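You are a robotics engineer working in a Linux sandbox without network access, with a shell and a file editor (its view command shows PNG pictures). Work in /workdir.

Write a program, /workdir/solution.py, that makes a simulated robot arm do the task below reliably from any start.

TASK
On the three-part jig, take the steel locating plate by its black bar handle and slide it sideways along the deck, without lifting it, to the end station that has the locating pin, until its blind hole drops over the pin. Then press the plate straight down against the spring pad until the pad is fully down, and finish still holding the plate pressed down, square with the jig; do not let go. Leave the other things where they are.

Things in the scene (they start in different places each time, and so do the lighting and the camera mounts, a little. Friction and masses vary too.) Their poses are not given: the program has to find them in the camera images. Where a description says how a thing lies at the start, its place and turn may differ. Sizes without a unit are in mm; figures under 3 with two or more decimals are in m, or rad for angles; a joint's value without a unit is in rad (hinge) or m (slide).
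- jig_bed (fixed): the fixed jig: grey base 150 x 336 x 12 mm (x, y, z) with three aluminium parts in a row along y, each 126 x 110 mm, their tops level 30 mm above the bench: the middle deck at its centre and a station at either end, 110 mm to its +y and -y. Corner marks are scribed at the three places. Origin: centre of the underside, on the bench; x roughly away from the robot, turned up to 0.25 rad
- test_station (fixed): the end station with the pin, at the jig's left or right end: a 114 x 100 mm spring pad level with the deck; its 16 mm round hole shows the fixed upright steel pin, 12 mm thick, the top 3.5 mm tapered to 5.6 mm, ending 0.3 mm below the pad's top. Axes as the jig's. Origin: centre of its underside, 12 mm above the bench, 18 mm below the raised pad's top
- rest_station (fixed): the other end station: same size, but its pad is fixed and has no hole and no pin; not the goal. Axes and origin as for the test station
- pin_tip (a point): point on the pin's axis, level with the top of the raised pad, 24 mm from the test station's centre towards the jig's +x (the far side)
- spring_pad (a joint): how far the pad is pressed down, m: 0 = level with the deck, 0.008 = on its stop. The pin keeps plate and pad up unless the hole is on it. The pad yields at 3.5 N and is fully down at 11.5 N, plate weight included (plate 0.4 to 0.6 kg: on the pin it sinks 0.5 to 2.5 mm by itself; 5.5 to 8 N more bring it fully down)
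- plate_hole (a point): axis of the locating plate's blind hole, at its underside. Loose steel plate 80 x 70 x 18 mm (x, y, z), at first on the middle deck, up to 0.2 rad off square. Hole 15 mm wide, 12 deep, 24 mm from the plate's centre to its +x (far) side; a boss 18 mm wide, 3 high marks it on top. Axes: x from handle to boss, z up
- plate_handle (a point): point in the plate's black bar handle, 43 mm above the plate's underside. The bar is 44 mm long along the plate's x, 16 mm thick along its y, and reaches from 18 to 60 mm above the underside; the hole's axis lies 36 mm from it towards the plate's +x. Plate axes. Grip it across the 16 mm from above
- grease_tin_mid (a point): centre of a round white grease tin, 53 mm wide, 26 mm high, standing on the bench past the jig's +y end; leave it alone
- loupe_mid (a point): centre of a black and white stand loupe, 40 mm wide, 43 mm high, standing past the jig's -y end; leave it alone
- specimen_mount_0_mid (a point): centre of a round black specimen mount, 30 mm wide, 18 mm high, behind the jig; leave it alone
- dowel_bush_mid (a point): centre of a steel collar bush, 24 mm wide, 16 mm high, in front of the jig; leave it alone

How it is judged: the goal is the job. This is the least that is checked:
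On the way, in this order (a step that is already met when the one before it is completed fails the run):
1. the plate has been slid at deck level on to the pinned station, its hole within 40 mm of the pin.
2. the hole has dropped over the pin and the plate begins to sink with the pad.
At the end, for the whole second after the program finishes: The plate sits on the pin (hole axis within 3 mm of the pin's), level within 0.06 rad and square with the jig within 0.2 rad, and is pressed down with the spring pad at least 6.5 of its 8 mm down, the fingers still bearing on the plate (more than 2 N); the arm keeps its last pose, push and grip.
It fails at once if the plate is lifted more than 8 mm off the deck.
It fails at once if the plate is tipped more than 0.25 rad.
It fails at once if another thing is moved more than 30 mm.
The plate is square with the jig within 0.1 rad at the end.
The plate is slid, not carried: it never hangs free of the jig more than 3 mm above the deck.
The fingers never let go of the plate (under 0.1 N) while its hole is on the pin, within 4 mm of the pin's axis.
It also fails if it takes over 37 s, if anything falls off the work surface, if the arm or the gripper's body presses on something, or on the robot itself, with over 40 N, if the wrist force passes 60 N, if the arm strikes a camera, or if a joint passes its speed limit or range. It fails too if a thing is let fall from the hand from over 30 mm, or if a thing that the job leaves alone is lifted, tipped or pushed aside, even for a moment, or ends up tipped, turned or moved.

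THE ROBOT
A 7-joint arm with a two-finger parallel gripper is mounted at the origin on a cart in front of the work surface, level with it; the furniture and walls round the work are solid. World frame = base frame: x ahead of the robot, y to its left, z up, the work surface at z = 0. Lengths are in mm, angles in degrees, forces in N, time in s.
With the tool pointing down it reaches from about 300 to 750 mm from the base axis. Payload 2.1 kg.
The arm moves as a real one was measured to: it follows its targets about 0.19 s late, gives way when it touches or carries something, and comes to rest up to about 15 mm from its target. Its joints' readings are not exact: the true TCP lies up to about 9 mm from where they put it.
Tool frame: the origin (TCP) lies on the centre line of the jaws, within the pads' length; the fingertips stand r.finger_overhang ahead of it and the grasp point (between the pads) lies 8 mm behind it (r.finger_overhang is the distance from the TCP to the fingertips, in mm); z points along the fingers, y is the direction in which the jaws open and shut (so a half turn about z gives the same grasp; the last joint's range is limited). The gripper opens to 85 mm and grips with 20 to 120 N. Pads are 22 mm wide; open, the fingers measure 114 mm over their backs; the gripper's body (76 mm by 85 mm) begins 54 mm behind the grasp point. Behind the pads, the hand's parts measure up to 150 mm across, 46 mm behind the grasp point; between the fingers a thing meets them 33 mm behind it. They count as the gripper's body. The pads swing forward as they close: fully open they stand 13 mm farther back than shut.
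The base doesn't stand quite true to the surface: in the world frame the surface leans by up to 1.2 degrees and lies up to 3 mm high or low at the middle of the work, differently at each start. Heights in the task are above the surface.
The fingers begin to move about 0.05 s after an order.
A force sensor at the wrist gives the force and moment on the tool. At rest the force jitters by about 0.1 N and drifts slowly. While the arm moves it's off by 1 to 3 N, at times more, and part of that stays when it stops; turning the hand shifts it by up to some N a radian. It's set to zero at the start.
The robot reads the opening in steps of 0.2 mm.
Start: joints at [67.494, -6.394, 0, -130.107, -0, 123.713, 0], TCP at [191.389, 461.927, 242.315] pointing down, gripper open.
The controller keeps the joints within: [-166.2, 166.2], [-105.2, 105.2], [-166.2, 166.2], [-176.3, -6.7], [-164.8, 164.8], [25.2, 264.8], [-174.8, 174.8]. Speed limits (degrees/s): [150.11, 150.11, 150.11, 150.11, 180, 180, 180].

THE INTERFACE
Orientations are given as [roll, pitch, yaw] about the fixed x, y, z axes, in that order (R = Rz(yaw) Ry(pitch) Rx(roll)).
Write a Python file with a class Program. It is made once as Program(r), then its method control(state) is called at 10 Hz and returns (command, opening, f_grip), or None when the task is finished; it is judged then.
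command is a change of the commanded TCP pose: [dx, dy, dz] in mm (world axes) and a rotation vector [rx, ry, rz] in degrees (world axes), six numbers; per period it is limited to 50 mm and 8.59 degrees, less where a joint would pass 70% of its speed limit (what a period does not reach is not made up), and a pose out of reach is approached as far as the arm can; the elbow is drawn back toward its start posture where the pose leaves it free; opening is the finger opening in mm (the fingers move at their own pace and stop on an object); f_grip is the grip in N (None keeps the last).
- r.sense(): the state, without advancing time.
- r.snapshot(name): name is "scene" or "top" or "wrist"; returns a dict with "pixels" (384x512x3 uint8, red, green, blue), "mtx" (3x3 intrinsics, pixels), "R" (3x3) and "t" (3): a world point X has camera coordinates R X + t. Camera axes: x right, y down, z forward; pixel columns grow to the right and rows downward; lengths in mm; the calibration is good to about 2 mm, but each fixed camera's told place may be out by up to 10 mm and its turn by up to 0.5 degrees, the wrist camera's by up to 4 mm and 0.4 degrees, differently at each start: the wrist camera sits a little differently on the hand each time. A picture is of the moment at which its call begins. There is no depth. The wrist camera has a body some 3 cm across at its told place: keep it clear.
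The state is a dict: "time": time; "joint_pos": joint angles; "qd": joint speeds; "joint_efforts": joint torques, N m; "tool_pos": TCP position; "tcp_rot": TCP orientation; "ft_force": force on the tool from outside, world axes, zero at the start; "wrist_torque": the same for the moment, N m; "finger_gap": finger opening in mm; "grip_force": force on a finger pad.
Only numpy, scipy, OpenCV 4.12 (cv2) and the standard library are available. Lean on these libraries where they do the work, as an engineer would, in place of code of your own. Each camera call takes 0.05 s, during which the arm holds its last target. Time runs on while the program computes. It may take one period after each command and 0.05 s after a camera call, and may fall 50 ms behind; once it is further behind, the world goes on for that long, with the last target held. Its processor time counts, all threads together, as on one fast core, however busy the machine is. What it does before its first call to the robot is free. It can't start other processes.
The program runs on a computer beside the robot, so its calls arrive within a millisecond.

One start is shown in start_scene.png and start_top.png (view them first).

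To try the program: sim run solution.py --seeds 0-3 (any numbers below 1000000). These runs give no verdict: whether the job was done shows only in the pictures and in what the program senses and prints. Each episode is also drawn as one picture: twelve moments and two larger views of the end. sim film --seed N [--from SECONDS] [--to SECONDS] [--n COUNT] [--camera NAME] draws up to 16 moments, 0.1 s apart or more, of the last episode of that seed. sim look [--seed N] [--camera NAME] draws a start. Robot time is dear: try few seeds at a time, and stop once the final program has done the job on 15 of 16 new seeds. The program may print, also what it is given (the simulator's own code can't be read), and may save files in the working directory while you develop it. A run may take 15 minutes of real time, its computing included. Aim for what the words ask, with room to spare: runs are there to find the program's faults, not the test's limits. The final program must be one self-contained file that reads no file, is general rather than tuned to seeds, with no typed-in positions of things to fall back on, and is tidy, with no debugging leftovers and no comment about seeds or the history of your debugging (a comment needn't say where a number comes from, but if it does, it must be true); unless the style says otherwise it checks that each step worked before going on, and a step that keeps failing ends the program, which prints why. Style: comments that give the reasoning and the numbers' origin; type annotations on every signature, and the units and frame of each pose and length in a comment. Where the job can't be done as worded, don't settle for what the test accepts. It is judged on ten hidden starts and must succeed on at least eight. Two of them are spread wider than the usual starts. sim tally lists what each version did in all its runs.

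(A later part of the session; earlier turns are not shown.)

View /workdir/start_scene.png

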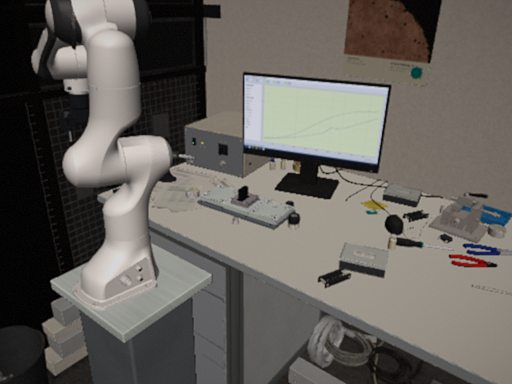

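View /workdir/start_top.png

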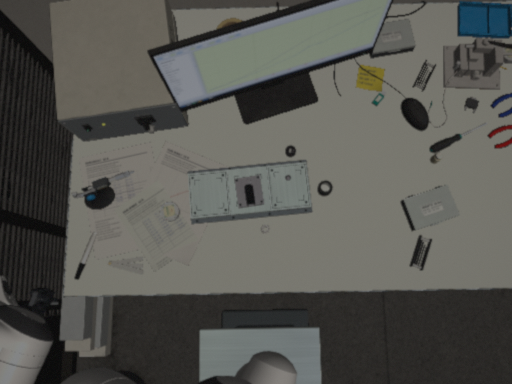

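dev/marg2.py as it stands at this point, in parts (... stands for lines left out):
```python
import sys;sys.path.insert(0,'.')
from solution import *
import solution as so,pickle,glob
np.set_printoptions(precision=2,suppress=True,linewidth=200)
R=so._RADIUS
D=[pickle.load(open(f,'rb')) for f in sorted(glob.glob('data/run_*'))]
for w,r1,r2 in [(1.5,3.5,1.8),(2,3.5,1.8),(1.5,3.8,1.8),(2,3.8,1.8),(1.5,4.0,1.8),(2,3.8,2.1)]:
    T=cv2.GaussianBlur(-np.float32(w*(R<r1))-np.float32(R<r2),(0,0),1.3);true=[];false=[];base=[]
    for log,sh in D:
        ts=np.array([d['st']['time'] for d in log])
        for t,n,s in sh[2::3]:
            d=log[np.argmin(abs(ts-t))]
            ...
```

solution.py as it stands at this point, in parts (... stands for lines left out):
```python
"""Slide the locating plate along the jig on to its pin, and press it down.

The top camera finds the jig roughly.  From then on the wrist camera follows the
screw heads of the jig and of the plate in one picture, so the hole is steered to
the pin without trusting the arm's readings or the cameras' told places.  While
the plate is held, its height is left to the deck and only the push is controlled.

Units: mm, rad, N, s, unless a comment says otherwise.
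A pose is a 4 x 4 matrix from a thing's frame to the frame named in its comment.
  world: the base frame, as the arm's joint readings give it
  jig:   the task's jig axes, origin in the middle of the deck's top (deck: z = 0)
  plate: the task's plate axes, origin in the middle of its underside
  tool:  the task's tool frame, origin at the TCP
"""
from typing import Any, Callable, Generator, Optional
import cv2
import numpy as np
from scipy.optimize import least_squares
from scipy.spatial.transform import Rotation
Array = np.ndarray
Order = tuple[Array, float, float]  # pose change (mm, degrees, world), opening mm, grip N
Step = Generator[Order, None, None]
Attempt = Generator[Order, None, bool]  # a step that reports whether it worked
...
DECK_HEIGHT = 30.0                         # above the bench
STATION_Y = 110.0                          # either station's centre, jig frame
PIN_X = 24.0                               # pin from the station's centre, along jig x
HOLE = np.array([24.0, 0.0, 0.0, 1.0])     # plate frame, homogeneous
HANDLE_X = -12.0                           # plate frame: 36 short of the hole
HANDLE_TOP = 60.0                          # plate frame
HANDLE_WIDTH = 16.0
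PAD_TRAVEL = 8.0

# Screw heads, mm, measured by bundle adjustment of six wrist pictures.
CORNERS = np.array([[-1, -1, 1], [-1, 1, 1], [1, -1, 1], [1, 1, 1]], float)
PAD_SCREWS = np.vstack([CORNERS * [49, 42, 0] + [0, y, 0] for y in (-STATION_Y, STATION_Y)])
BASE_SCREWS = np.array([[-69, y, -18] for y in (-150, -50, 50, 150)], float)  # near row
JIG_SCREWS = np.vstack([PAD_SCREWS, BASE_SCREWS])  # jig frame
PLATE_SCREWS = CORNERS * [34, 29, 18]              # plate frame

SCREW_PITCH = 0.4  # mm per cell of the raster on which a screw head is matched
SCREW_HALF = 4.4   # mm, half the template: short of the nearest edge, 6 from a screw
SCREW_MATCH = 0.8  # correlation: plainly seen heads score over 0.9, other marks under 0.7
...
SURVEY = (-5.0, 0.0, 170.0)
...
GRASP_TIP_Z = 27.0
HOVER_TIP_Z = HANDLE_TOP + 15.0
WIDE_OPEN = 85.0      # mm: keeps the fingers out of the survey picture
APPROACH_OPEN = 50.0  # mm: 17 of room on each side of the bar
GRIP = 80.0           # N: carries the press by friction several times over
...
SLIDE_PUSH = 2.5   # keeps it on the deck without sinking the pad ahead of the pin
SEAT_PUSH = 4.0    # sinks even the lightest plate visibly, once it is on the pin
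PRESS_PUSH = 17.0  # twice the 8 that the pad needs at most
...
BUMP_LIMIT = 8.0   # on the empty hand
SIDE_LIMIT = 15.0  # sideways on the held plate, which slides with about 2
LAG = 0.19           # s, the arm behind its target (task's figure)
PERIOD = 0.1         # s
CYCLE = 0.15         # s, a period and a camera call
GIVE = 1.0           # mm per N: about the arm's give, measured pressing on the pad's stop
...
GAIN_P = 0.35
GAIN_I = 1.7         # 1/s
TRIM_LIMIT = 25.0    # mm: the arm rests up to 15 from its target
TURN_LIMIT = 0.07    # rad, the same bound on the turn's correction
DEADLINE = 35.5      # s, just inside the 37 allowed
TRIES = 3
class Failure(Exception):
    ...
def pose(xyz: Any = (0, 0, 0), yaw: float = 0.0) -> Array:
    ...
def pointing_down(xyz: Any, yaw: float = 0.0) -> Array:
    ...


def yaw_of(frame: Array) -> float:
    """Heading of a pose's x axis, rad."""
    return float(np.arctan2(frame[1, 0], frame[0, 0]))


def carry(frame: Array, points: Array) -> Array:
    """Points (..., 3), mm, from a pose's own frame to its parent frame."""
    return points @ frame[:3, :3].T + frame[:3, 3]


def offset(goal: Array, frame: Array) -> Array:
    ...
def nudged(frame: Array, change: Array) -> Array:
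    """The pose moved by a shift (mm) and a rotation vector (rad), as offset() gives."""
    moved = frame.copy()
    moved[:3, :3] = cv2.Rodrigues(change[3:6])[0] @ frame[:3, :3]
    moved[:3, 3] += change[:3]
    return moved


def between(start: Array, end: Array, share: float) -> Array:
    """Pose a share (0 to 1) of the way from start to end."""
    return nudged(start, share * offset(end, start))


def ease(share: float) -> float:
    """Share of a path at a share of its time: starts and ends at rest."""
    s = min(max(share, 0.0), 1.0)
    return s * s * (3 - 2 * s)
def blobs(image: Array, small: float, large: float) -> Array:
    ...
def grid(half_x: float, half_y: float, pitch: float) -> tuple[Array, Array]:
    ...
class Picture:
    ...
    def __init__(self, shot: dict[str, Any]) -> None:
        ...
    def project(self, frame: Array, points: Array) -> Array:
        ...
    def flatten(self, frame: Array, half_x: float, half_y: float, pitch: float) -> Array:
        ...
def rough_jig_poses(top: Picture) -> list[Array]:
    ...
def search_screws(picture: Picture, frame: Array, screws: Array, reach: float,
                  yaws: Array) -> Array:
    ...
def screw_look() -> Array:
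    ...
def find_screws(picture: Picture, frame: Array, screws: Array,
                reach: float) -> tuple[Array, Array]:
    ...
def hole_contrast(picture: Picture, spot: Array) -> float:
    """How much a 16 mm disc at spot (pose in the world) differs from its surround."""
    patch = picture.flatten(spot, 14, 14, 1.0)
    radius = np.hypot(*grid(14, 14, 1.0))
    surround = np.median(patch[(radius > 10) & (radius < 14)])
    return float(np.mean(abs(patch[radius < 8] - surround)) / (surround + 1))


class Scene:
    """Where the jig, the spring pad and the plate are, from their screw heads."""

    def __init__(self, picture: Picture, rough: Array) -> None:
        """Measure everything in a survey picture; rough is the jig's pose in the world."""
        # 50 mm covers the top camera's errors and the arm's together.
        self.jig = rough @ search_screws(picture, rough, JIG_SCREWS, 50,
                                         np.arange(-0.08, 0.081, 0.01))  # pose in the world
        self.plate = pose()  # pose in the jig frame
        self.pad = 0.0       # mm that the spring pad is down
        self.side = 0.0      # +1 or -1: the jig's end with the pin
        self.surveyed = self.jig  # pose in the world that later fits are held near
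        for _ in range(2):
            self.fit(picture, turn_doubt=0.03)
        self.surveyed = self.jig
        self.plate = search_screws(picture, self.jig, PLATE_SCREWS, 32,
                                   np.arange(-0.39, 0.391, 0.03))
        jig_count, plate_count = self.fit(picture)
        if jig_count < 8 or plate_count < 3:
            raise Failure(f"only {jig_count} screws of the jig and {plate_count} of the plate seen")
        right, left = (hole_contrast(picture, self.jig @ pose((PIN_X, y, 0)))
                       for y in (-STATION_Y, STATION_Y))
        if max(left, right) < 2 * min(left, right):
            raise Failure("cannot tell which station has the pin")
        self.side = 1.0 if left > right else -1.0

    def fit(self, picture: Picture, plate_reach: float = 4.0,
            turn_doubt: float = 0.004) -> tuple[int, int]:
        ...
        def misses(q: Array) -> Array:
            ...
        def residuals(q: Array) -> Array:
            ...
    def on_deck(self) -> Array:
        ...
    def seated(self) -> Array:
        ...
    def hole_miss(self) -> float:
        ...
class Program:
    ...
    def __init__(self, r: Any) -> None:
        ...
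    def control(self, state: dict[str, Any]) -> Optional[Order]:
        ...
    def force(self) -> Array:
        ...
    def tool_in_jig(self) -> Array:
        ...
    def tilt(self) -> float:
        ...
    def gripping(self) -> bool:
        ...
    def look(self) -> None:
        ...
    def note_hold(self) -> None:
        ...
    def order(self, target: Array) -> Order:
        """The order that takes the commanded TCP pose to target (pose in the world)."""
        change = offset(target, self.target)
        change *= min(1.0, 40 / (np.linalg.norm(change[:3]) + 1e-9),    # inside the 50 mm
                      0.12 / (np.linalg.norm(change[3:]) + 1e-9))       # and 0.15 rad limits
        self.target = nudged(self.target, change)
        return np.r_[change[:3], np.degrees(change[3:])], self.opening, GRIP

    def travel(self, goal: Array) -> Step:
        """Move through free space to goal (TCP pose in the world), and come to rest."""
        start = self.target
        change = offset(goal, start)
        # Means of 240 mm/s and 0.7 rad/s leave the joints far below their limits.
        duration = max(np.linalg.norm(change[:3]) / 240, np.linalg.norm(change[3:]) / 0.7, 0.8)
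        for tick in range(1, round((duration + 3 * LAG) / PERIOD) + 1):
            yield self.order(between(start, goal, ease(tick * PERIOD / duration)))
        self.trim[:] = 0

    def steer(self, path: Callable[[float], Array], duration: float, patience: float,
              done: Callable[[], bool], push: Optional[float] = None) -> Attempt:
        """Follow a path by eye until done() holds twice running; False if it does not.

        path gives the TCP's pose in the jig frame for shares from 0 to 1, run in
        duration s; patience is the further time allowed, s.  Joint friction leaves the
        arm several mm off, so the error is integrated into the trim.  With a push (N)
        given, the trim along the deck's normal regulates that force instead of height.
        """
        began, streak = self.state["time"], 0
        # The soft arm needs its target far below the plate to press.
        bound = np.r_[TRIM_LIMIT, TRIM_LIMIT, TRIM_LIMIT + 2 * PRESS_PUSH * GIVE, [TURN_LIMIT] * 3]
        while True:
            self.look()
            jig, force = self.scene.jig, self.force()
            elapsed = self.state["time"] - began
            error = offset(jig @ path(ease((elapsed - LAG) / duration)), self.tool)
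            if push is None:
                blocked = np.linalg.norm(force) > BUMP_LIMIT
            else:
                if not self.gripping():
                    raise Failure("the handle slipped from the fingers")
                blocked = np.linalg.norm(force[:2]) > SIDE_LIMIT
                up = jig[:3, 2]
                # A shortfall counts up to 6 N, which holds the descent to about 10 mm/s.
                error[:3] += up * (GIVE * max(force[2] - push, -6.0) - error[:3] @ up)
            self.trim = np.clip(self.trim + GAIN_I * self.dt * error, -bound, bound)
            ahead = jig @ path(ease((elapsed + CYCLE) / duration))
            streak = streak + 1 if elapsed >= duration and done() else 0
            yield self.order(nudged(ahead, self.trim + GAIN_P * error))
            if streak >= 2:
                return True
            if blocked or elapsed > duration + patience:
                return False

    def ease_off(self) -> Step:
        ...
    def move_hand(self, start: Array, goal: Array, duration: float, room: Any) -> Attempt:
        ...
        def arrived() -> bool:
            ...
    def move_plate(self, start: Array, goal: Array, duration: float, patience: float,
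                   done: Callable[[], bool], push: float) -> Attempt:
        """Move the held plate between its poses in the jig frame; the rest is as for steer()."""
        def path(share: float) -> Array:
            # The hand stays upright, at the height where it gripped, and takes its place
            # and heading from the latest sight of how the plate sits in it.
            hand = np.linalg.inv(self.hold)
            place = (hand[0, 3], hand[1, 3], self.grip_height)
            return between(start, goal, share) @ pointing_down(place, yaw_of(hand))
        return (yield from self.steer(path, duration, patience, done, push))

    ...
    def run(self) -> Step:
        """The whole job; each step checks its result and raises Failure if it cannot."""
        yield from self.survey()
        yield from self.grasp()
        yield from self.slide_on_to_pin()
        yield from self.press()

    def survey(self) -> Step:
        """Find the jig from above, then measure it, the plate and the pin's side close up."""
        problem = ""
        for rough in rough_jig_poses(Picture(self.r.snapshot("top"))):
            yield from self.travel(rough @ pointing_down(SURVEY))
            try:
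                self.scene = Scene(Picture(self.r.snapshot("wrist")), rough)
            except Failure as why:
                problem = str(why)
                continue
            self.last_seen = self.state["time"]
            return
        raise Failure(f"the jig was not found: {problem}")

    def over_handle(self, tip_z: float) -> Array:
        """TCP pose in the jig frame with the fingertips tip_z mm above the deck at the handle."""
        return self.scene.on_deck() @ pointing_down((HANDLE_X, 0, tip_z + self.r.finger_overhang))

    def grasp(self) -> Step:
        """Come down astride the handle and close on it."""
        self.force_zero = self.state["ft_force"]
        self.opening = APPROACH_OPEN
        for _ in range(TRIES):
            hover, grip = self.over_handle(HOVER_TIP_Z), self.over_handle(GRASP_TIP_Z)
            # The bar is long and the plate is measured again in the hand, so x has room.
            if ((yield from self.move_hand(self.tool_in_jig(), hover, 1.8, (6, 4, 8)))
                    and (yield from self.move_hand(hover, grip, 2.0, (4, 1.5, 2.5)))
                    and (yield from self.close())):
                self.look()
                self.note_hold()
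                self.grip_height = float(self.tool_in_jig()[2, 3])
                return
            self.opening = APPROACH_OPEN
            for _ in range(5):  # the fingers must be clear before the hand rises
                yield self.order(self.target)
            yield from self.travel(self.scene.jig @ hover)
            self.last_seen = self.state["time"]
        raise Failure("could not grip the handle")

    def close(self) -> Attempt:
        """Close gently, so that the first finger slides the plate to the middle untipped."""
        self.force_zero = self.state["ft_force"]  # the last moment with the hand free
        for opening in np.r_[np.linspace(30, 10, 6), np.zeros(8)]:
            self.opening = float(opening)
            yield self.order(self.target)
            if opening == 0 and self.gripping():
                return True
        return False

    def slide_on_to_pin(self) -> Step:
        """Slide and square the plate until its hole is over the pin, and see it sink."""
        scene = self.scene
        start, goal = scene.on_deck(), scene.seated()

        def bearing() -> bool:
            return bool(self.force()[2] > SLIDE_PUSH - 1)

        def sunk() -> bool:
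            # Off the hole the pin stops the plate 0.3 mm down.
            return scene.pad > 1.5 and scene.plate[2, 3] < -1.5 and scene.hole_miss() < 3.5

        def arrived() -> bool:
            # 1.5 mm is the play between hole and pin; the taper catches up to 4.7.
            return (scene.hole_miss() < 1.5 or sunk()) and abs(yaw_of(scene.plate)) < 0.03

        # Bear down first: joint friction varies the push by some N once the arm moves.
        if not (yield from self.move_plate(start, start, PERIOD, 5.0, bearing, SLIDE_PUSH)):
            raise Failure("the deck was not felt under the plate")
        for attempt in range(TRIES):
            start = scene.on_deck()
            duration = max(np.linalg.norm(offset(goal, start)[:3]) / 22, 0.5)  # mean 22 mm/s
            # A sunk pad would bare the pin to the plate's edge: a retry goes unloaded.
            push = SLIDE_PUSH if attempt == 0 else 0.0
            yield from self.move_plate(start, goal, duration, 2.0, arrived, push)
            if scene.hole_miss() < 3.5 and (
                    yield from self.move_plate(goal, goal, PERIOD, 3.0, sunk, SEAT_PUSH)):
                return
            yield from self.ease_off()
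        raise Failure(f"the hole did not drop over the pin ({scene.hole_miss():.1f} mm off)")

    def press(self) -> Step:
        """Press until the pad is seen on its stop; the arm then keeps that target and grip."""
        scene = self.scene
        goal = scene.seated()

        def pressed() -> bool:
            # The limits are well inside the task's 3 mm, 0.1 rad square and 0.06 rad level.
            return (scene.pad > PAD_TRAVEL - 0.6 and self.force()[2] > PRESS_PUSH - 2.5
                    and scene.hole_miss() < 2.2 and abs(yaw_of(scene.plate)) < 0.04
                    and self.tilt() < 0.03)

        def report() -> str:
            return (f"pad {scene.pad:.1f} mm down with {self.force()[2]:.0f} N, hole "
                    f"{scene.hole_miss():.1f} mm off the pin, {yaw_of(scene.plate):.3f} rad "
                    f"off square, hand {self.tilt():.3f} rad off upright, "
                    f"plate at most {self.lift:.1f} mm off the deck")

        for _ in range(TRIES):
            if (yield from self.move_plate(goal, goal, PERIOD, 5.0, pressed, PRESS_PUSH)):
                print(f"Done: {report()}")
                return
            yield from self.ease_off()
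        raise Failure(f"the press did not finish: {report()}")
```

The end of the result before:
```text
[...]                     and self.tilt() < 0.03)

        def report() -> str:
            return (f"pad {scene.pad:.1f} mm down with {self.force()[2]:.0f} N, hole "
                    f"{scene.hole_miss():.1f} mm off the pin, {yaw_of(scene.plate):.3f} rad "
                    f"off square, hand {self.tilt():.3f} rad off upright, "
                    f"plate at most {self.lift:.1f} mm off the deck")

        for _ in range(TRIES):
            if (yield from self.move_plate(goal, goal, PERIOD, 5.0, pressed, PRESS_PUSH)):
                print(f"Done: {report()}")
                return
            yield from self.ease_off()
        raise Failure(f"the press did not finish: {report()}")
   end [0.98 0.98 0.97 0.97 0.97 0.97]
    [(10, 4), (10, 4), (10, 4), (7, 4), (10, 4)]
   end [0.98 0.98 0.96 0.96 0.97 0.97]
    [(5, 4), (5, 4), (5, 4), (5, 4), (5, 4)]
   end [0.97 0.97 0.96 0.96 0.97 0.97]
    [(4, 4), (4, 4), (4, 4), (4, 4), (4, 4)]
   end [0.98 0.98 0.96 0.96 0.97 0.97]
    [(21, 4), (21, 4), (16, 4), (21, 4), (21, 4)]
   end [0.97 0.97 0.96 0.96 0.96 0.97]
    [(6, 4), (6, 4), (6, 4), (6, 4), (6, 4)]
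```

```bash
cd /workdir; sed -i 's|^SEAT_PUSH = 4.0 .*|SEAT_PUSH = 6.0    # sinks the lightest plate visibly on the pin, even with the sensor 3 out|' solution.py; sim run solution.py --seeds 100-103 && sim run solution.py --seeds 104-107
```

```text
seed 100: ran (18.1 s)
  peaks (forces smoothed over 0.04 s; joint_speed as a share of its limit): {'wrist_N': 17.19, 'joint_speed': 0.19}
  printed:
    Done: pad 7.8 mm down with 16 N, hole 1.5 mm off the pin, -0.001 rad off square, hand 0.001 rad off upright, plate at most 0.1 mm off the deck
seed 101: ran (18.75 s)
  peaks (forces smoothed over 0.04 s; joint_speed as a share of its limit): {'wrist_N': 17.36, 'joint_speed': 0.18}
  printed:
    Done: pad 7.9 mm down with 16 N, hole 1.5 mm off the pin, -0.000 rad off square, hand 0.001 rad off upright, plate at most 0.1 mm off the deck
seed 102: ran (18.15 s)
  peaks (forces smoothed over 0.04 s; joint_speed as a share of its limit): {'wrist_N': 16.39, 'joint_speed': 0.25}
  printed:
    Done: pad 7.9 mm down with 15 N, hole 1.5 mm off the pin, -0.000 rad off square, hand 0.004 rad off upright, plate at most 0.0 mm off the deck
seed 103: ran (18.4 s)
  peaks (forces smoothed over 0.04 s; joint_speed as a share of its limit): {'wrist_N': 16.29, 'joint_speed': 0.21}
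  printed:
    Done: pad 8.0 mm down with 15 N, hole 1.7 mm off the pin, 0.005 rad off square, hand 0.002 rad off upright, plate at most 0.1 mm off the deck
seed 100 drawn, picture: /workdir/pics/film_12_100.png
seed 101 drawn, picture: /workdir/pics/film_12_101.png
seed 102 drawn, picture: /workdir/pics/film_12_102.png
seed 103 drawn, picture: /workdir/pics/film_12_103.png
4 run
seed 104: ran (18.45 s)
  peaks (forces smoothed over 0.04 s; joint_speed as a share of its limit): {'wrist_N': 16.07, 'joint_speed': 0.19}
  printed:
    Done: pad 8.0 mm down with 15 N, hole 1.1 mm off the pin, 0.004 rad off square, hand 0.004 rad off upright, plate at most 0.0 mm off the deck
seed 105: ran (18.05 s)
  peaks (forces smoothed over 0.04 s; joint_speed as a share of its limit): {'wrist_N': 16.3, 'joint_speed': 0.19}
  printed:
    Done: pad 8.0 mm down with 16 N, hole 0.6 mm off the pin, 0.005 rad off square, hand 0.005 rad off upright, plate at most 0.2 mm off the deck
seed 106: ran (18.9 s)
  peaks (forces smoothed over 0.04 s; joint_speed as a share of its limit): {'wrist_N': 15.8, 'joint_speed': 0.2}
  printed:
    Done: pad 8.1 mm down with 15 N, hole 1.7 mm off the pin, 0.003 rad off square, hand 0.003 rad off upright, plate at most 0.0 mm off the deck
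seed 107: ran (17.8 s)
  peaks (forces smoothed over 0.04 s; joint_speed as a share of its limit): {'wrist_N': 17.89, 'joint_speed': 0.22}
  printed:
    Done: pad 8.0 mm down with 16 N, hole 1.7 mm off the pin, 0.005 rad off square, hand 0.000 rad off upright, plate at most 0.1 mm off the deck
seed 104 drawn, picture: /workdir/pics/film_16_104.png
seed 105 drawn, picture: /workdir/pics/film_16_105.png
seed 106 drawn, picture: /workdir/pics/film_16_106.png
seed 107 drawn, picture: /workdir/pics/film_16_107.png
4 run
```

```bash
cd /workdir; sim run solution.py --seeds 108-111 | grep -v drawn && sim run solution.py --seeds 112-115 | grep -v drawn; sim tally; python3 -c "
import cv2,numpy as np,glob
ims=[]
for s in range(100,116):
    im=cv2.imread(glob.glob(f'pics/film_*_{s}.png')[0])[675:];ims.append(cv2.resize(im,None,fx=.55,fy=.55,interpolation=cv2.INTER_AREA))
ims+=[ims[0]*0]*2
cv2.imwrite('pics/m.png',np.vstack([np.hstack(ims[i:i+3]) for i in range(0,18,3)]))"
```

View /workdir/pics/m.png

```text
seed 108: ran (18.35 s)
  peaks (forces smoothed over 0.04 s; joint_speed as a share of its limit): {'wrist_N': 17.9, 'joint_speed': 0.24}
  printed:
    Done: pad 7.7 mm down with 17 N, hole 1.6 mm off the pin, 0.000 rad off square, hand 0.001 rad off upright, plate at most 0.1 mm off the deck
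seed 109: ran (28.75 s)
  peaks (forces smoothed over 0.04 s; joint_speed as a share of its limit): {'wrist_N': 6.76, 'joint_speed': 0.22}
  printed:
    Stopped at 27.4 s: the hole did not drop over the pin (1.0 mm off)
seed 110: ran (18.15 s)
  peaks (forces smoothed over 0.04 s; joint_speed as a share of its limit): {'wrist_N': 16.97, 'joint_speed': 0.21}
  printed:
    Done: pad 8.1 mm down with 16 N, hole 1.7 mm off the pin, 0.004 rad off square, hand 0.001 rad off upright, plate at most 0.0 mm off the deck
seed 111: ran (20.2 s)
  peaks (forces smoothed over 0.04 s; joint_speed as a share of its limit): {'wrist_N': 16.08, 'joint_speed': 0.21}
  printed:
    Done: pad 7.9 mm down with 15 N, hole 0.8 mm off the pin, -0.001 rad off square, hand 0.004 rad off upright, plate at most 0.0 mm off the deck
4 run
seed 112: ran (19.7 s)
  peaks (forces smoothed over 0.04 s; joint_speed as a share of its limit): {'wrist_N': 16.0, 'joint_speed': 0.19}
  printed:
    Done: pad 8.0 mm down with 15 N, hole 0.9 mm off the pin, 0.004 rad off square, hand 0.004 rad off upright, plate at most 0.0 mm off the deck
seed 113: ran (19.45 s)
  peaks (forces smoothed over 0.04 s; joint_speed as a share of its limit): {'wrist_N': 16.11, 'joint_speed': 0.22}
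  printed:
    Done: pad 7.7 mm down with 15 N, hole 1.1 mm off the pin, 0.001 rad off square, hand 0.005 rad off upright, plate at most 0.1 mm off the deck
seed 114: ran (19.25 s)
  peaks (forces smoothed over 0.04 s; joint_speed as a share of its limit): {'wrist_N': 18.18, 'joint_speed': 0.19}
  printed:
    Done: pad 7.9 mm down with 16 N, hole 1.6 mm off the pin, -0.000 rad off square, hand 0.001 rad off upright, plate at most 0.0 mm off the deck
seed 115: ran (19.65 s)
  peaks (forces smoothed over 0.04 s; joint_speed as a share of its limit): {'wrist_N': 15.97, 'joint_speed': 0.19}
  printed:
    Done: pad 7.7 mm down with 15 N, hole 1.5 mm off the pin, 0.001 rad off square, hand 0.004 rad off upright, plate at most 0.2 mm off the deck
4 run
version 1, dev/p0.py: 1 runs, on seeds 0; peak wrist force 0 N, highest fall 0 mm, largest shift of a thing to be left alone 0 mm
version 2, dev/p1.py: 1 runs, on seeds 1; peak wrist force 1 N, highest fall 0 mm, largest shift of a thing to be left alone 0 mm
version 3, dev/t.py: 1 runs, on seeds 2; peak wrist force 16 N, highest fall 0 mm, largest shift of a thing to be left alone 0 mm
version 4, dev/t.py: 4 runs, on seeds 3-6; peak wrist force 18 N, highest fall 0 mm, largest shift of a thing to be left alone 0 mm
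version 5, dev/f.py: 1 runs, on seeds 7; peak wrist force 15 N, highest fall 0 mm, largest shift of a thing to be left alone 0 mm
version 6, solution.py as it stands: 16 runs, on seeds 100-115; peak wrist force 18 N, highest fall 0 mm, largest shift of a thing to be left alone 0 mm
```

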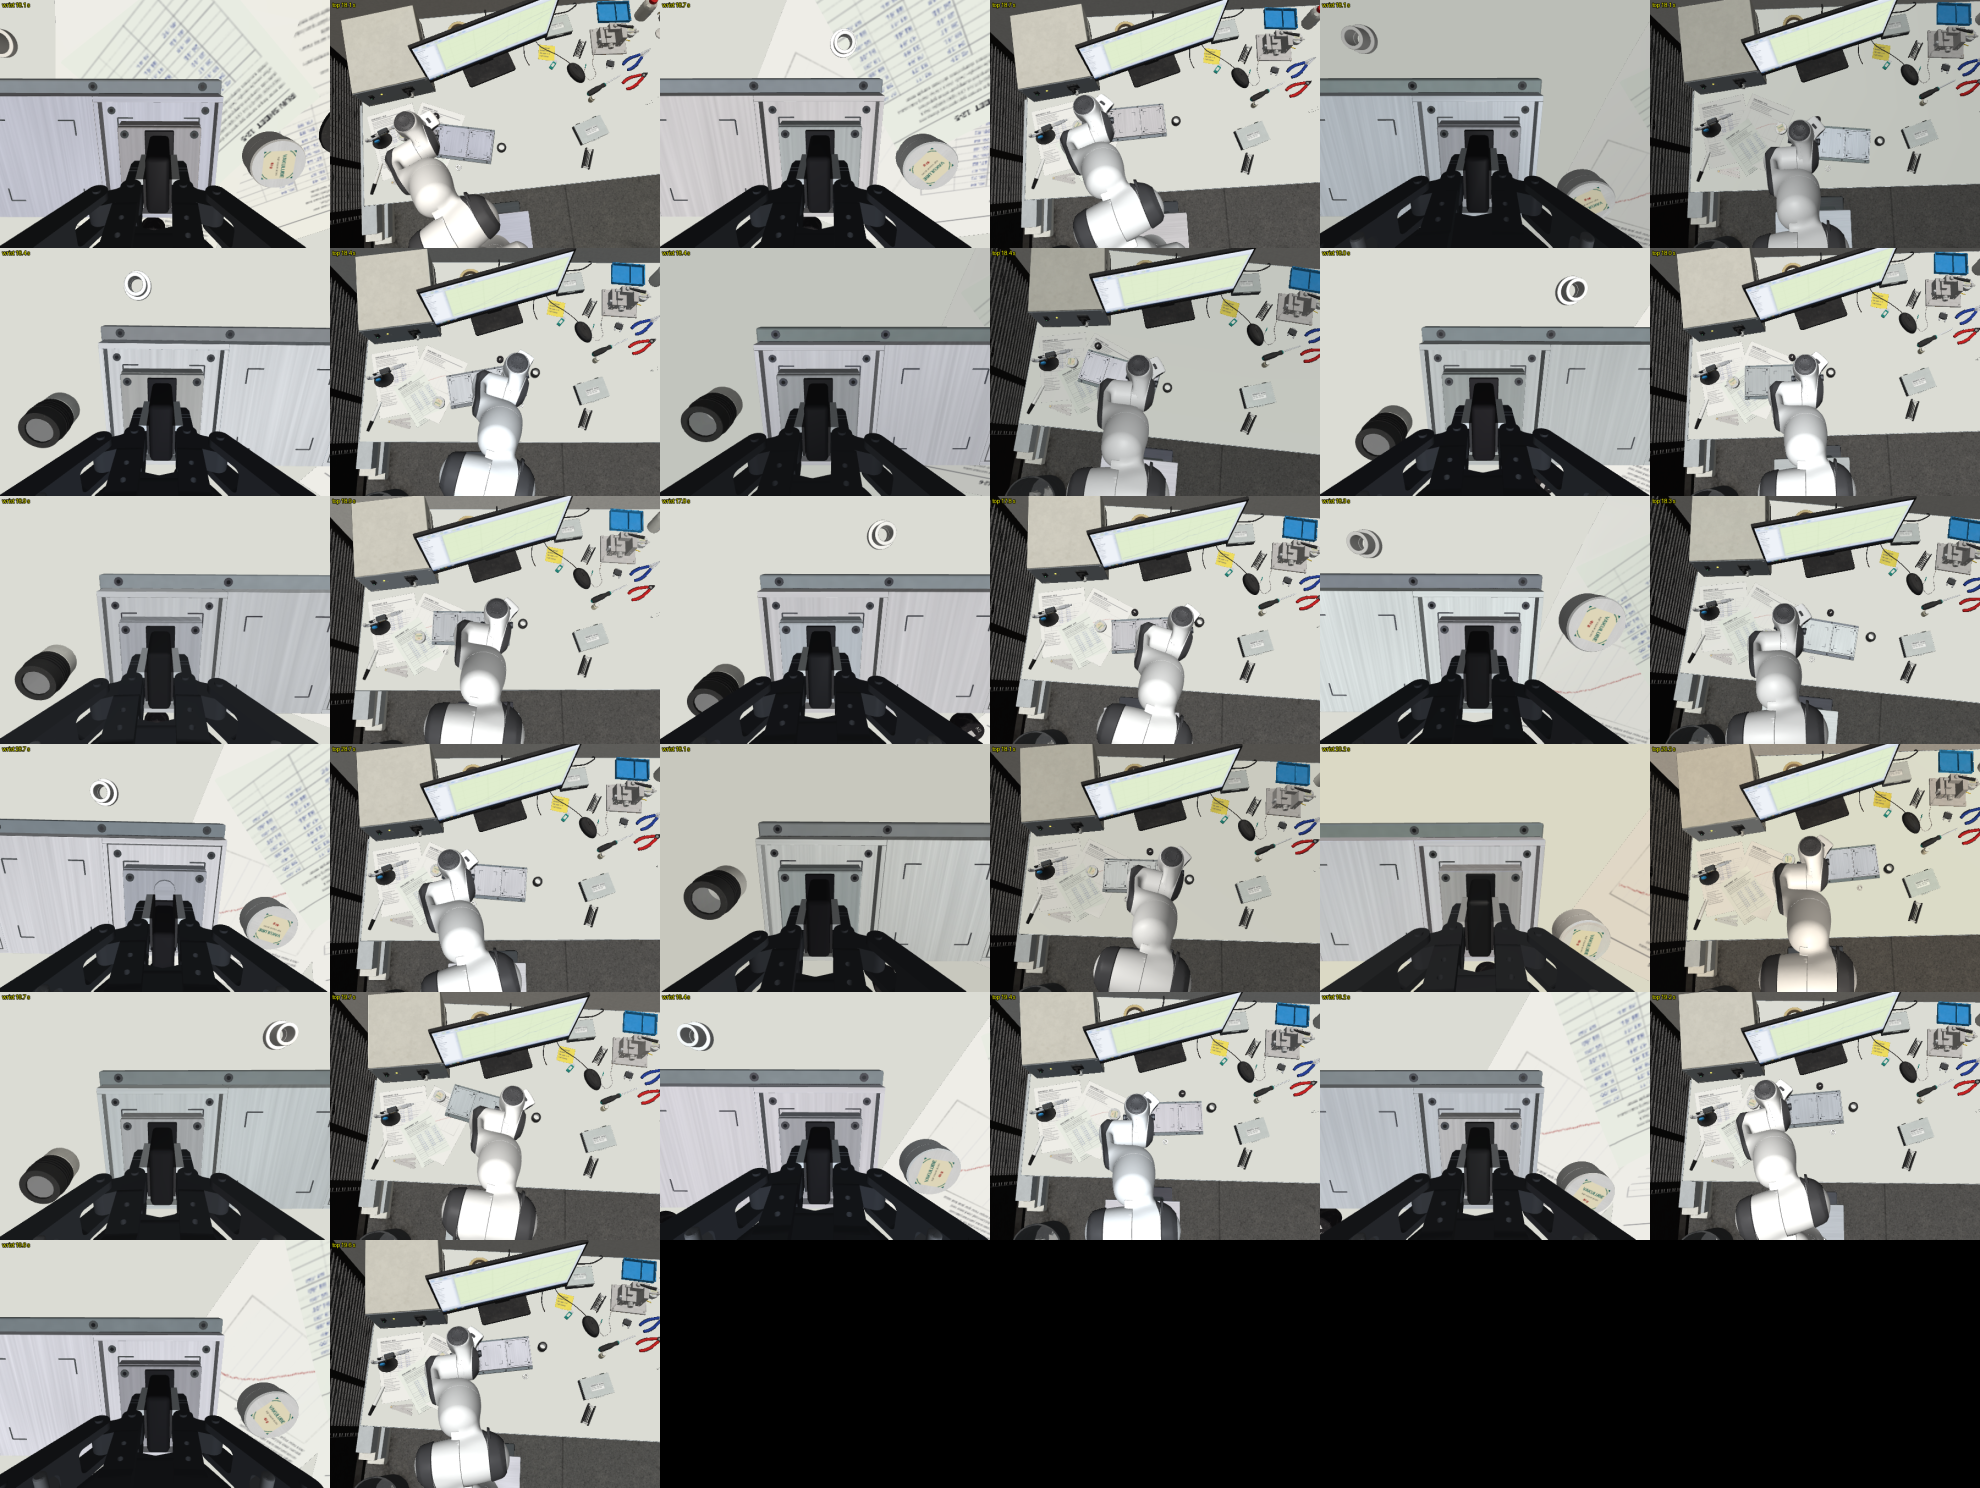

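View /workdir/pics/film_20_109.png

```bash
cd /workdir; ls pics | grep 109; sim film --seed 109 --from 2.5 --to 9 --n 6 --camera wrist
```

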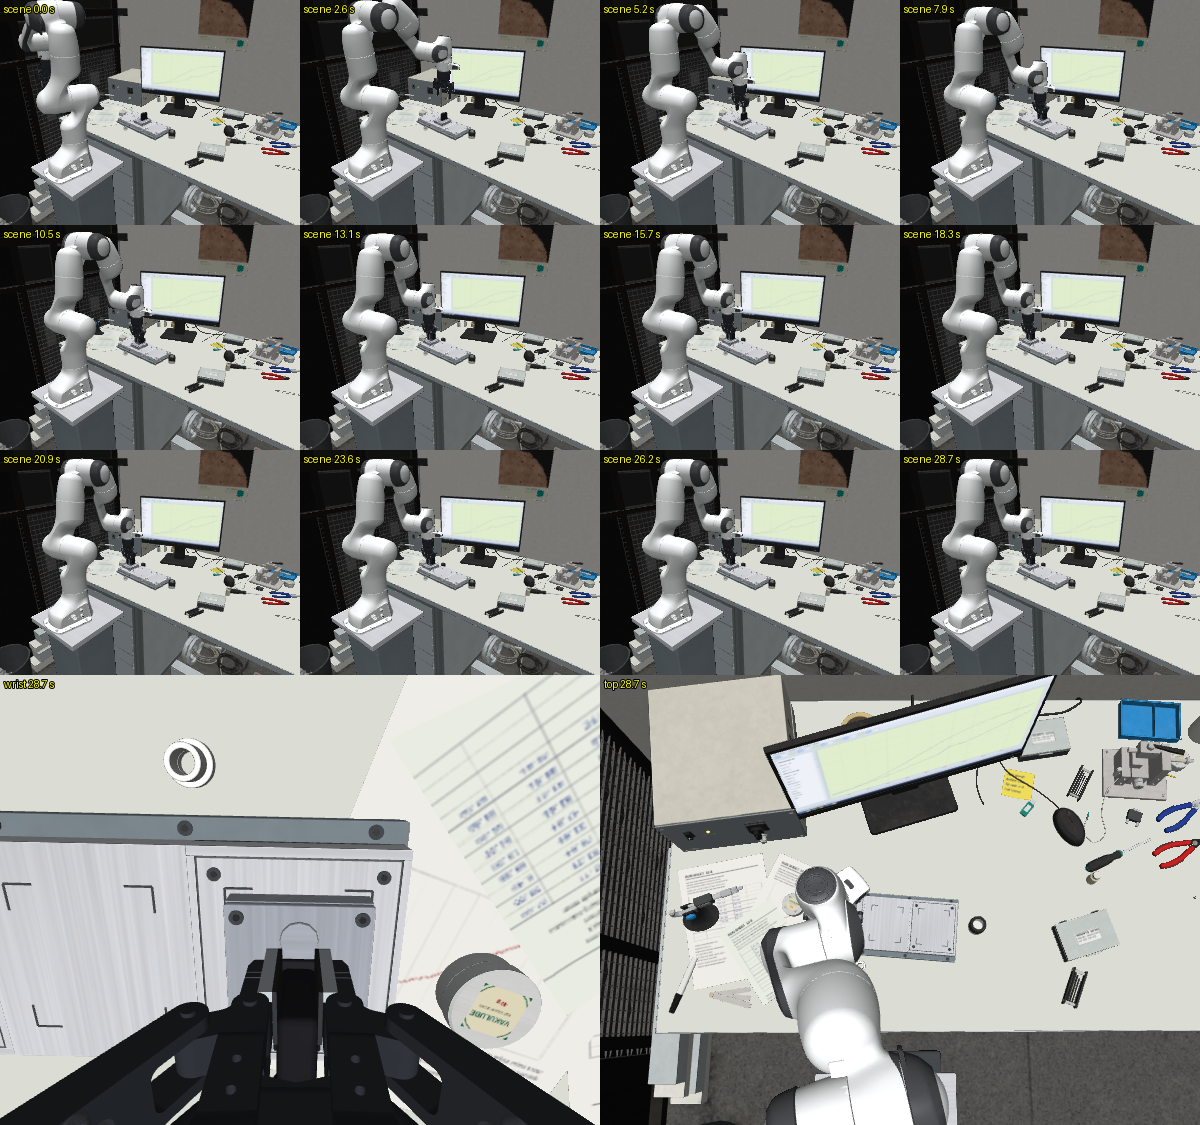

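```text
film_20_109.png
picture: /workdir/pics/part_0_109.png
```

View /workdir/pics/part_0_109.png

```bash
cd /workdir; mkdir -p looks; for s in $(seq 10 33) $(seq 200 295); do f=$(sim look --seed $s --camera top | awk '{print $2}'); mv $f looks/$s.png; done; cat > dev/mont.py <<'E'
import sys;sys.path.insert(0,'.')
from solution import *
import pickle,glob
log,sh=pickle.load(open(glob.glob('data/p1*')[0],'rb'))
ims=[]
for n in sorted(int(f[6:-4]) for f in glob.glob('looks/*.png')):
    im=cv2.imread(f'looks/{n}.png');s=dict(sh[0][2]);s['pixels']=im[...,::-1].copy();P=Picture(s);r=rough_jig_poses(P)[0]
    a=P.flatten(r,85,180,1.7)[::-1,::-1];a=np.clip(a/np.median(a)*170,0,255).astype(np.uint8).copy();cv2.putText(a,'%d %.2f'%(n,yaw_of(r)),(3,50),0,.4,0);ims.append(a)
cv2.imwrite('pics/m.png',np.vstack([np.hstack(ims[i:i+8]) for i in range(0,len(ims),8)]))
E
python3 dev/mont.py
```

View /workdir/pics/m.png

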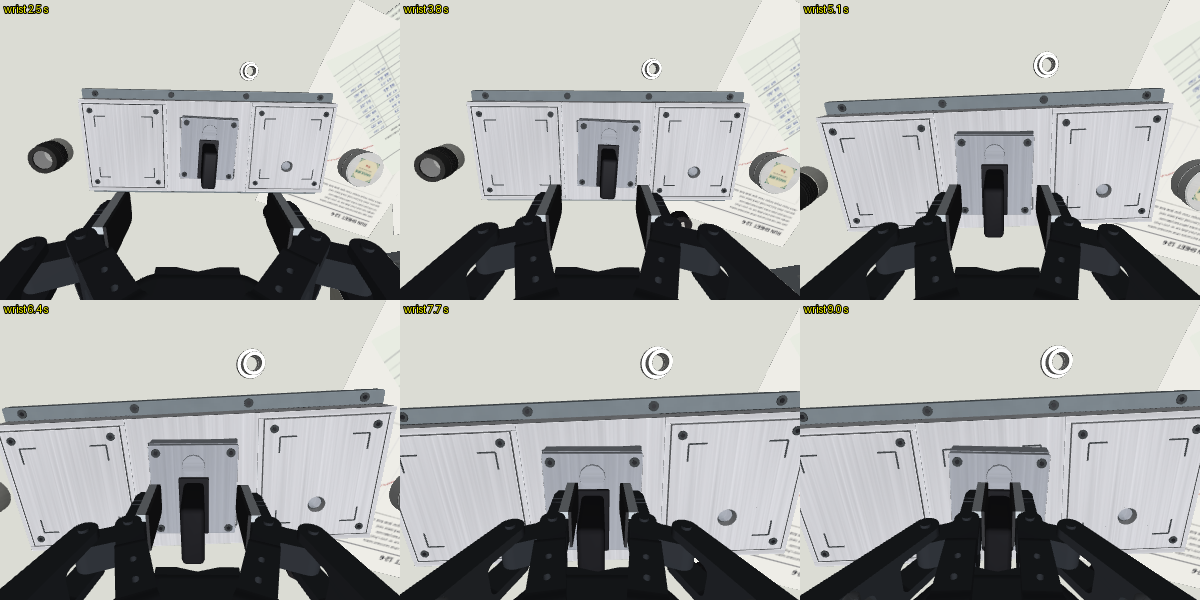

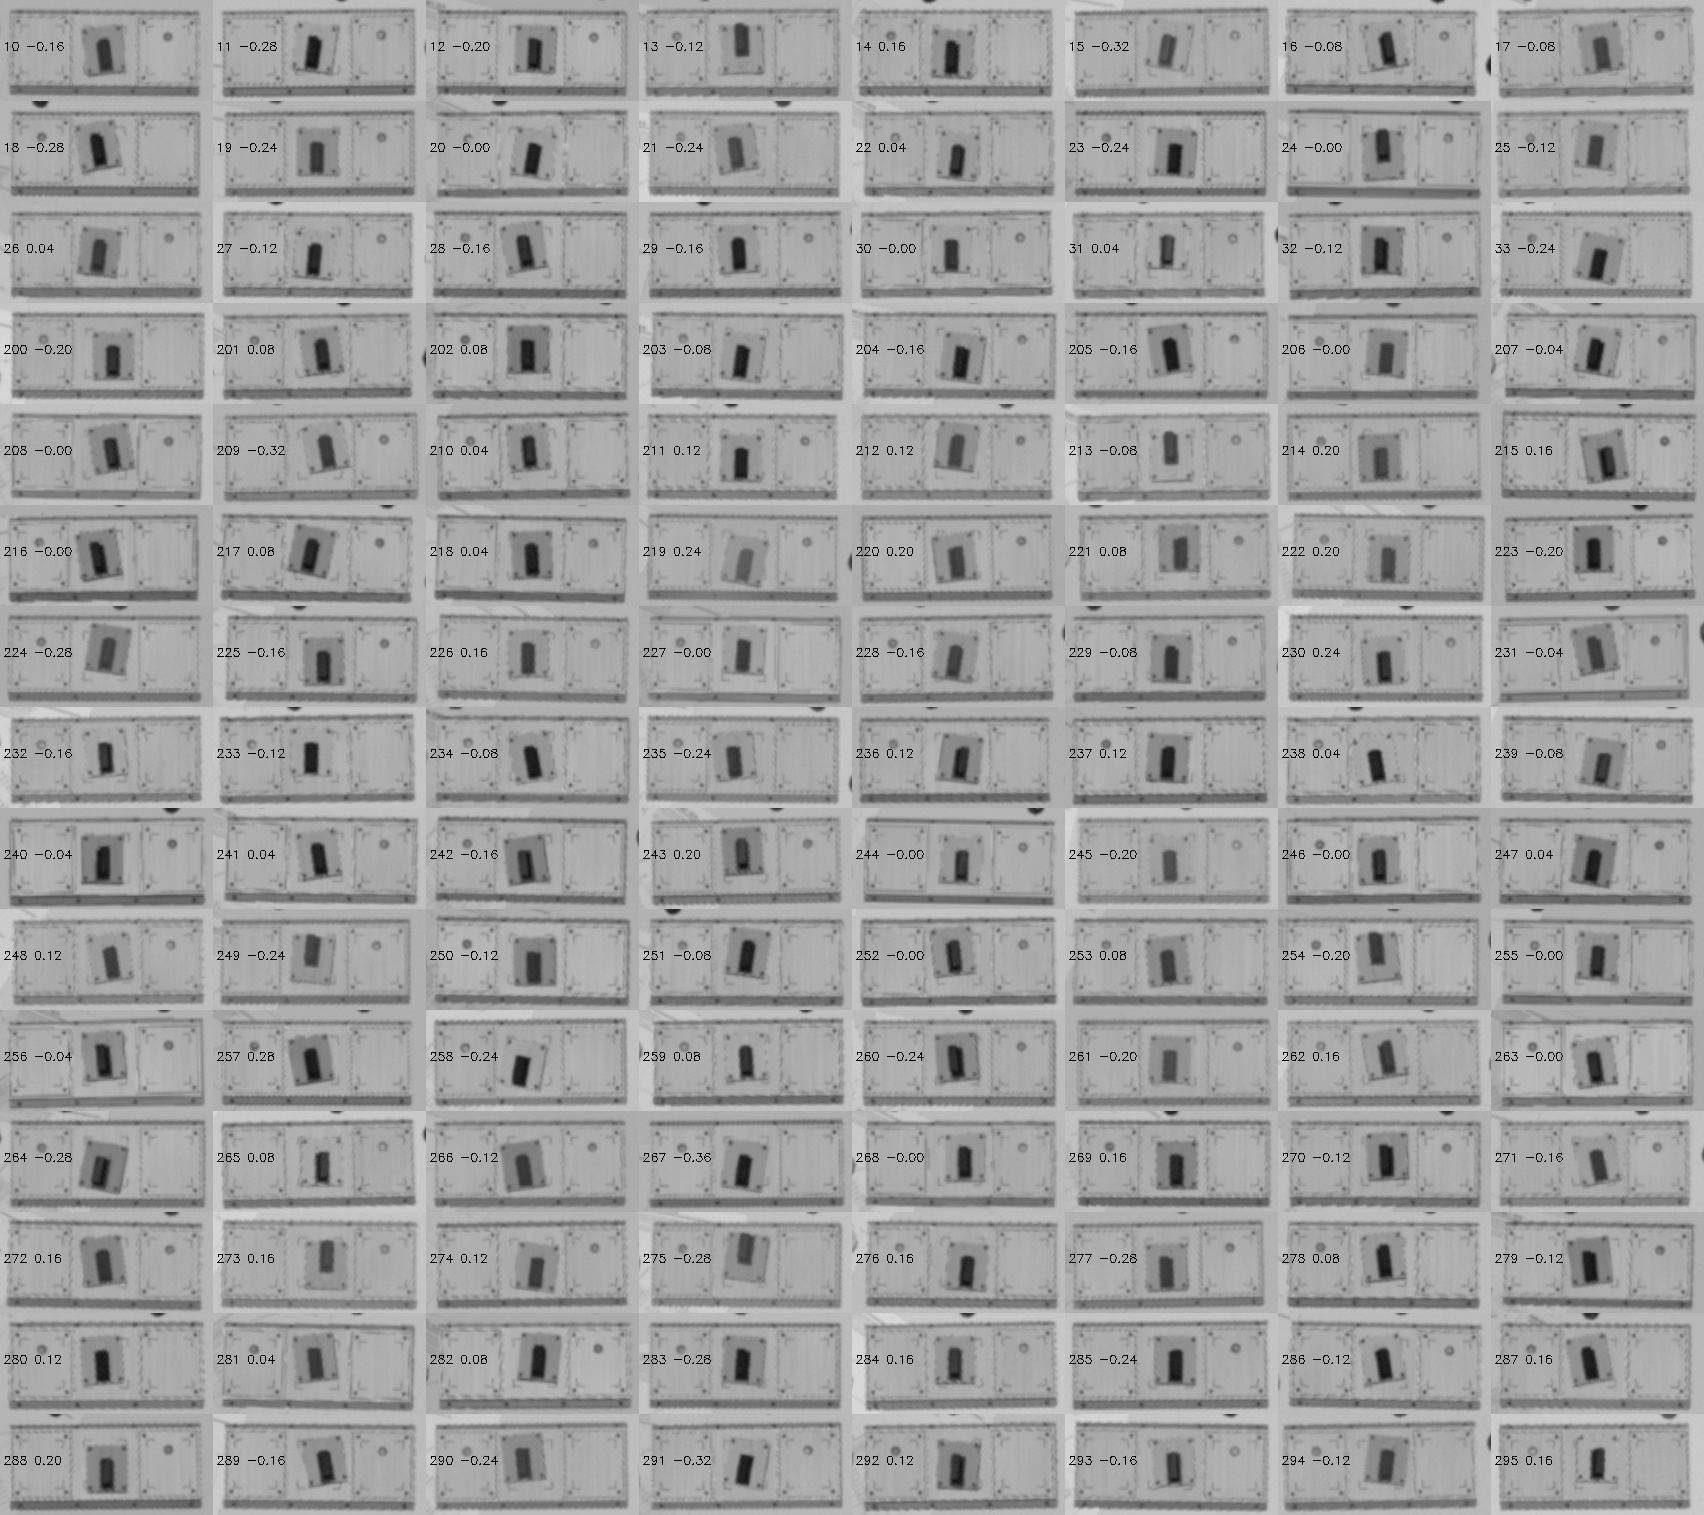

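```bash
cd /workdir; cp solution.py dev/v6.py; python3 - <<'E'
s=open('solution.py').read()
def rep(a,b):
    global s
    assert s.count(a)==1,a
    s=s.replace(a,b)
rep("""the plate is held, its height is left to the deck and only the push is controlled.
""","""the plate is held, its height is left to the deck and only the push is controlled.
A plate that lies end for end cannot sink with the pad, so it is first given a half
turn on the middle deck, in the same grip.
""")
rep("# Screw heads, mm, measured by bundle adjustment of six wrist pictures.","# Screw heads, mm, measured by bundle adjustment of six wrist pictures; the base's\n# far row is the mirror image of its near row.")
rep("BASE_SCREWS = np.array([[-69, y, -18] for y in (-150, -50, 50, 150)], float)  # near row","BASE_SCREWS = np.array([[x, y, -18] for x in (-69, 69) for y in (-150, -50, 50, 150)], float)")
rep("""TRIES = 3
""","""TRIES = 3
WRIST_LIMIT = np.radians(167.0)  # the last joint, 8 degrees short of its stop
""")
rep('''def between(start: Array, end: Array, share: float) -> Array:
    """Pose a share (0 to 1) of the way from start to end."""
    return nudged(start, share * offset(end, start))
''','''def between(start: Array, end: Array, share: float, spin: float = 0.0) -> Array:
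    """Pose a share (0 to 1) of the way from start to end.

    spin (rad about z) is roughly the turn meant: it settles which way a half turn goes.
    """
    about_z = np.array([0, 0, 0, 0, 0, spin])
    rest = offset(nudged(end, -about_z), start)
    return nudged(nudged(start, share * rest), share * about_z)
''')
rep('''class Scene:
''','''def bar_brightness(picture: Picture, plate: Array) -> float:
    """Mean grey level where the handle would show with the plate at a pose in the world."""
    along, up = grid(20, 20, 4.0)  # the bar's middle plane, about 2 mm inside its outline
    points = np.stack([HANDLE_X + along, 0 * along, HANDLE_TOP - 21 + up], axis=-1)
    pixels = picture.project(plate, points).astype(np.float32)
    return float(cv2.remap(picture.grey, pixels, None, cv2.INTER_LINEAR).mean())


class Scene:
''')
rep('''        right, left = (hole_contrast''','''        # The plate's screws look the same after a half turn; its off-centre black bar does not.
        ways = [self.plate, self.plate @ pose(yaw=np.pi)]
        greys = [bar_brightness(picture, self.jig @ way) for way in ways]
        if max(greys) < 1.1 * min(greys):
            raise Failure("cannot tell which way round the plate lies")
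        self.plate = ways[np.argmin(greys)]
        right, left = (hole_contrast''')
rep("""                      0.12 / (""","""                      0.14 / (""")
a=s.index("    def travel(");b=s.index("    def steer(")
s=s[:a]+'''    def travel(self, goal: Array, spin: float = 0.0) -> Step:
        """Move through free space to goal (TCP pose in the world); spin as for between()."""
        start = self.target
        change = offset(goal, start)
        # Means of 240 mm/s and 0.85 rad/s keep each order inside its limits.
        duration = max(np.linalg.norm(change[:3]) / 240, np.linalg.norm(change[3:]) / 0.85, 0.8)
        for tick in range(1, round((duration + 3 * LAG) / PERIOD) + 1):
            yield self.order(between(start, goal, ease(tick * PERIOD / duration), spin))
        self.trim[:] = 0

'''+s[b:]
rep("done: Callable[[], bool], push: float) -> Attempt:\n        \"\"\"Move the held plate between its poses in the jig frame; the rest is as for steer().\"\"\"","done: Callable[[], bool], push: float, spin: float = 0.0) -> Attempt:\n        \"\"\"Move the held plate between its poses in the jig frame; see steer() and between().\"\"\"")
rep("return between(start, goal, share) @ pointing_down(place","return between(start, goal, share, spin) @ pointing_down(place")
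rep("""        yield from self.grasp()
        yield from self.slide""","""        if abs(yaw_of(self.scene.plate)) > np.pi / 2:
            yield from self.grasp_and_turn_round()
        else:
            yield from self.grasp()
        yield from self.slide""")
a=s.index("    def survey(");b=s.index("    def close(")
s=s[:a]+'''    def survey(self) -> Step:
        """Find the jig from above, then measure it, the plate and the pin's side close up."""
        for rough in rough_jig_poses(Picture(self.r.snapshot("top"))):
            yield from self.travel(rough @ pointing_down(SURVEY))
            if self.measure(rough):
                return
        raise Failure("the jig and its plate were not found")

    def measure(self, rough: Array) -> bool:
        """Measure the scene afresh and zero the force; rough is the jig's pose in the world."""
        try:
            self.scene = Scene(Picture(self.r.snapshot("wrist")), rough)
        except Failure as why:
            print(f"Survey picture rejected: {why}")
            return False
        self.last_seen, self.force_zero = self.state["time"], self.state["ft_force"]
        return True

    def over_handle(self, tip_z: float, skew: float = 0.0) -> Array:
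        """TCP pose in the jig frame at the handle: fingertips tip_z mm up, jaws skew rad off."""
        place = (HANDLE_X, 0, tip_z + self.r.finger_overhang)
        return self.scene.on_deck() @ pointing_down(place, skew)

    def grasp(self, skew: float = 0.0) -> Step:
        """Come down astride the handle, skew rad off its line, close on it and bear down."""
        for _ in range(TRIES):
            self.opening = APPROACH_OPEN
            hover, grip = self.over_handle(HOVER_TIP_Z, skew), self.over_handle(GRASP_TIP_Z, skew)
            # The bar is long and the plate is measured again in the hand, so x has room.
            if ((yield from self.move_hand(self.tool_in_jig(), hover, 1.8, (6, 4, 8)))
                    and (yield from self.move_hand(hover, grip, 2.0, (4, 1.5, 2.5)))
                    and (yield from self.close())):
                yield from self.take_hold()
                return
            self.opening = APPROACH_OPEN
            for _ in range(5):  # the fingers must be clear before the hand rises
                yield self.order(self.target)
            yield from self.travel(self.scene.jig @ hover)
            self.last_seen = self.state["time"]
        raise Failure("could not grip the handle")

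'''+s[b:]
rep('''    def slide_on_to_pin(self)''','''    def take_hold(self) -> Step:
        """Measure the plate in the closed hand and put the sliding push on it."""
        hand = self.tool_in_jig()
        self.grip_height = float(hand[2, 3])
        # The jaws have centred the bar and turned it to their own line.
        self.scene.plate = pose((hand[0, 3], hand[1, 3], 0), yaw_of(hand)) @ pose((-HANDLE_X, 0, 0))
        self.look()
        self.note_hold()
        here = self.scene.on_deck()

        def bearing() -> bool:
            return bool(self.force()[2] > SLIDE_PUSH - 1)

        # Bear down first: joint friction varies the push by some N once the arm moves.
        if not (yield from self.move_plate(here, here, PERIOD, 5.0, bearing, SLIDE_PUSH)):
            raise Failure("the deck was not felt under the plate")

    def grasp_and_turn_round(self) -> Step:
        """Grip a reversed plate with the wrist wound up, and unwind to turn it on the deck."""
        front, front_zero = self.scene, self.force_zero
        grip = front.jig @ self.over_handle(GRASP_TIP_Z)
        # With the fingers down, the last joint follows the TCP's bearing less its heading.
        now, then = (np.arctan2(at[1, 3], at[0, 3]) - yaw_of(at) for at in (self.tool, grip))
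        wrist = np.radians(self.state["joint_pos"][6]) + then - now
        wrist = (wrist + np.pi) % (2 * np.pi) - np.pi
        # What the joint cannot reach, 13 degrees at most, the closing jaws turn the plate by.
        skew = wrist - np.clip(wrist, -WRIST_LIMIT, WRIST_LIMIT)
        spin = -np.copysign(np.pi, wrist)
        yield from self.travel(front.jig @ self.over_handle(SURVEY[2], skew), spin)
        # The camera's errors have turned with the hand, so all is measured again.
        if not any(self.measure(front.jig) for _ in range(TRIES)):
            raise Failure("the jig and its plate were not found from the far side")
        yield from self.grasp(skew)

        def turned() -> bool:
            return abs(yaw_of(self.scene.plate)) < 0.1

        for _ in range(TRIES):
            start = self.scene.on_deck()
            turn = (-yaw_of(start) + spin + np.pi) % (2 * np.pi) - np.pi - spin
            # In the middle of the deck the plate's corners, 53 mm out, clear both pads.
            # A mean of 0.6 rad/s is the most that one order per cycle allows.
            if (yield from self.move_plate(start, pose(), max(abs(turn) / 0.6, 0.5), 2.0,
                                           turned, SLIDE_PUSH, turn)):
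                # The hand is back at its first heading, where the first survey holds.
                self.scene.surveyed, self.force_zero = front.surveyed, front_zero
                return
            yield from self.ease_off()
        raise Failure("the plate could not be turned round")

    def slide_on_to_pin(self)''')
rep('''        start, goal = scene.on_deck(), scene.seated()

        def bearing() -> bool:
            return bool(self.force()[2] > SLIDE_PUSH - 1)
''','''        goal = scene.seated()
''')
rep('''        # Bear down first: joint friction varies the push by some N once the arm moves.
        if not (yield from self.move_plate(start, start, PERIOD, 5.0, bearing, SLIDE_PUSH)):
            raise Failure("the deck was not felt under the plate")
        for attempt''','''        for attempt''')
rep('''def carry(''','''def wrapped(angle: float) -> float:
    """The same direction as an angle between -pi and pi, rad."""
    return (angle + np.pi) % (2 * np.pi) - np.pi


def carry(''')
rep('''        wrist = np.radians(self.state["joint_pos"][6]) + then - now
        wrist = (wrist + np.pi) % (2 * np.pi) - np.pi
''','''        wrist = wrapped(np.radians(self.state["joint_pos"][6]) + then - now)
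''')
rep('''            turn = (-yaw_of(start) + spin + np.pi) % (2 * np.pi) - np.pi - spin
''','''            turn = wrapped(spin / 2 - yaw_of(start)) - spin / 2  # rad left, the unwinding way
''')
open('solution.py','w').write(s)
E
cat > dev/chk.py <<'E'
import sys;sys.path.insert(0,'.')
from solution import *
import pickle,glob
np.set_printoptions(precision=1,suppress=True,linewidth=200)
for f in sorted(glob.glob('data/run_*')):
    log,sh=pickle.load(open(f,'rb'));L=[d for d in log if 'jig' in d];d=L[0]
    P=Picture(sh[1][2]);S=Scene(P,rough_jig_poses(Picture(sh[0][2]))[0])
    print(S.fit(P),'%.2f'%yaw_of(S.plate),np.array([bar_brightness(P,S.jig@S.plate@pose(yaw=a)) for a in (0,np.pi)]),[(x['st']['joint_pos'][[0,2,4,6]],round(np.degrees(np.arctan2(*x['st']['tool_pos'][[1,0]]))-x['st']['tcp_rot'][2],1)) for x in (L[0],L[-1])])
E
python3 dev/chk.py
```

```text
(12, 4) -0.03 [26.1 74.4] [(array([ 18.8, -19.2,   4. ,   8.2]), np.float64(10.9)), (array([ 9.8,  0.3, -0.2, 21.6]), np.float64(21.5))]
(12, 4) 0.10 [38.3 78. ] [(array([ 23.4, -20.3,  -1.6,   2. ]), np.float64(0.7)), (array([16.1, -0.5, -1.7, 14.5]), np.float64(12.7))]
(12, 4) 0.16 [44.1 84.3] [(array([ 29. , -16.7,  -3.6,  20.7]), np.float64(17.9)), (array([24. ,  0.2,  0.3, 29.6]), np.float64(30.0))]
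(12, 4) 0.19 [50.4 88.6] [(array([ 15.6, -20.4,   1.9,   4.8]), np.float64(6.0)), (array([-13.6,  -3.3,  -0.2,  -4.9]), np.float64(-5.7))]
(12, 4) 0.13 [39.  81.1] [(array([ 14.1, -22.3,  -4.5,  -2.4]), np.float64(-6.0)), (array([ 3.6,  0.9, -1.6,  9. ]), np.float64(7.5))]
```

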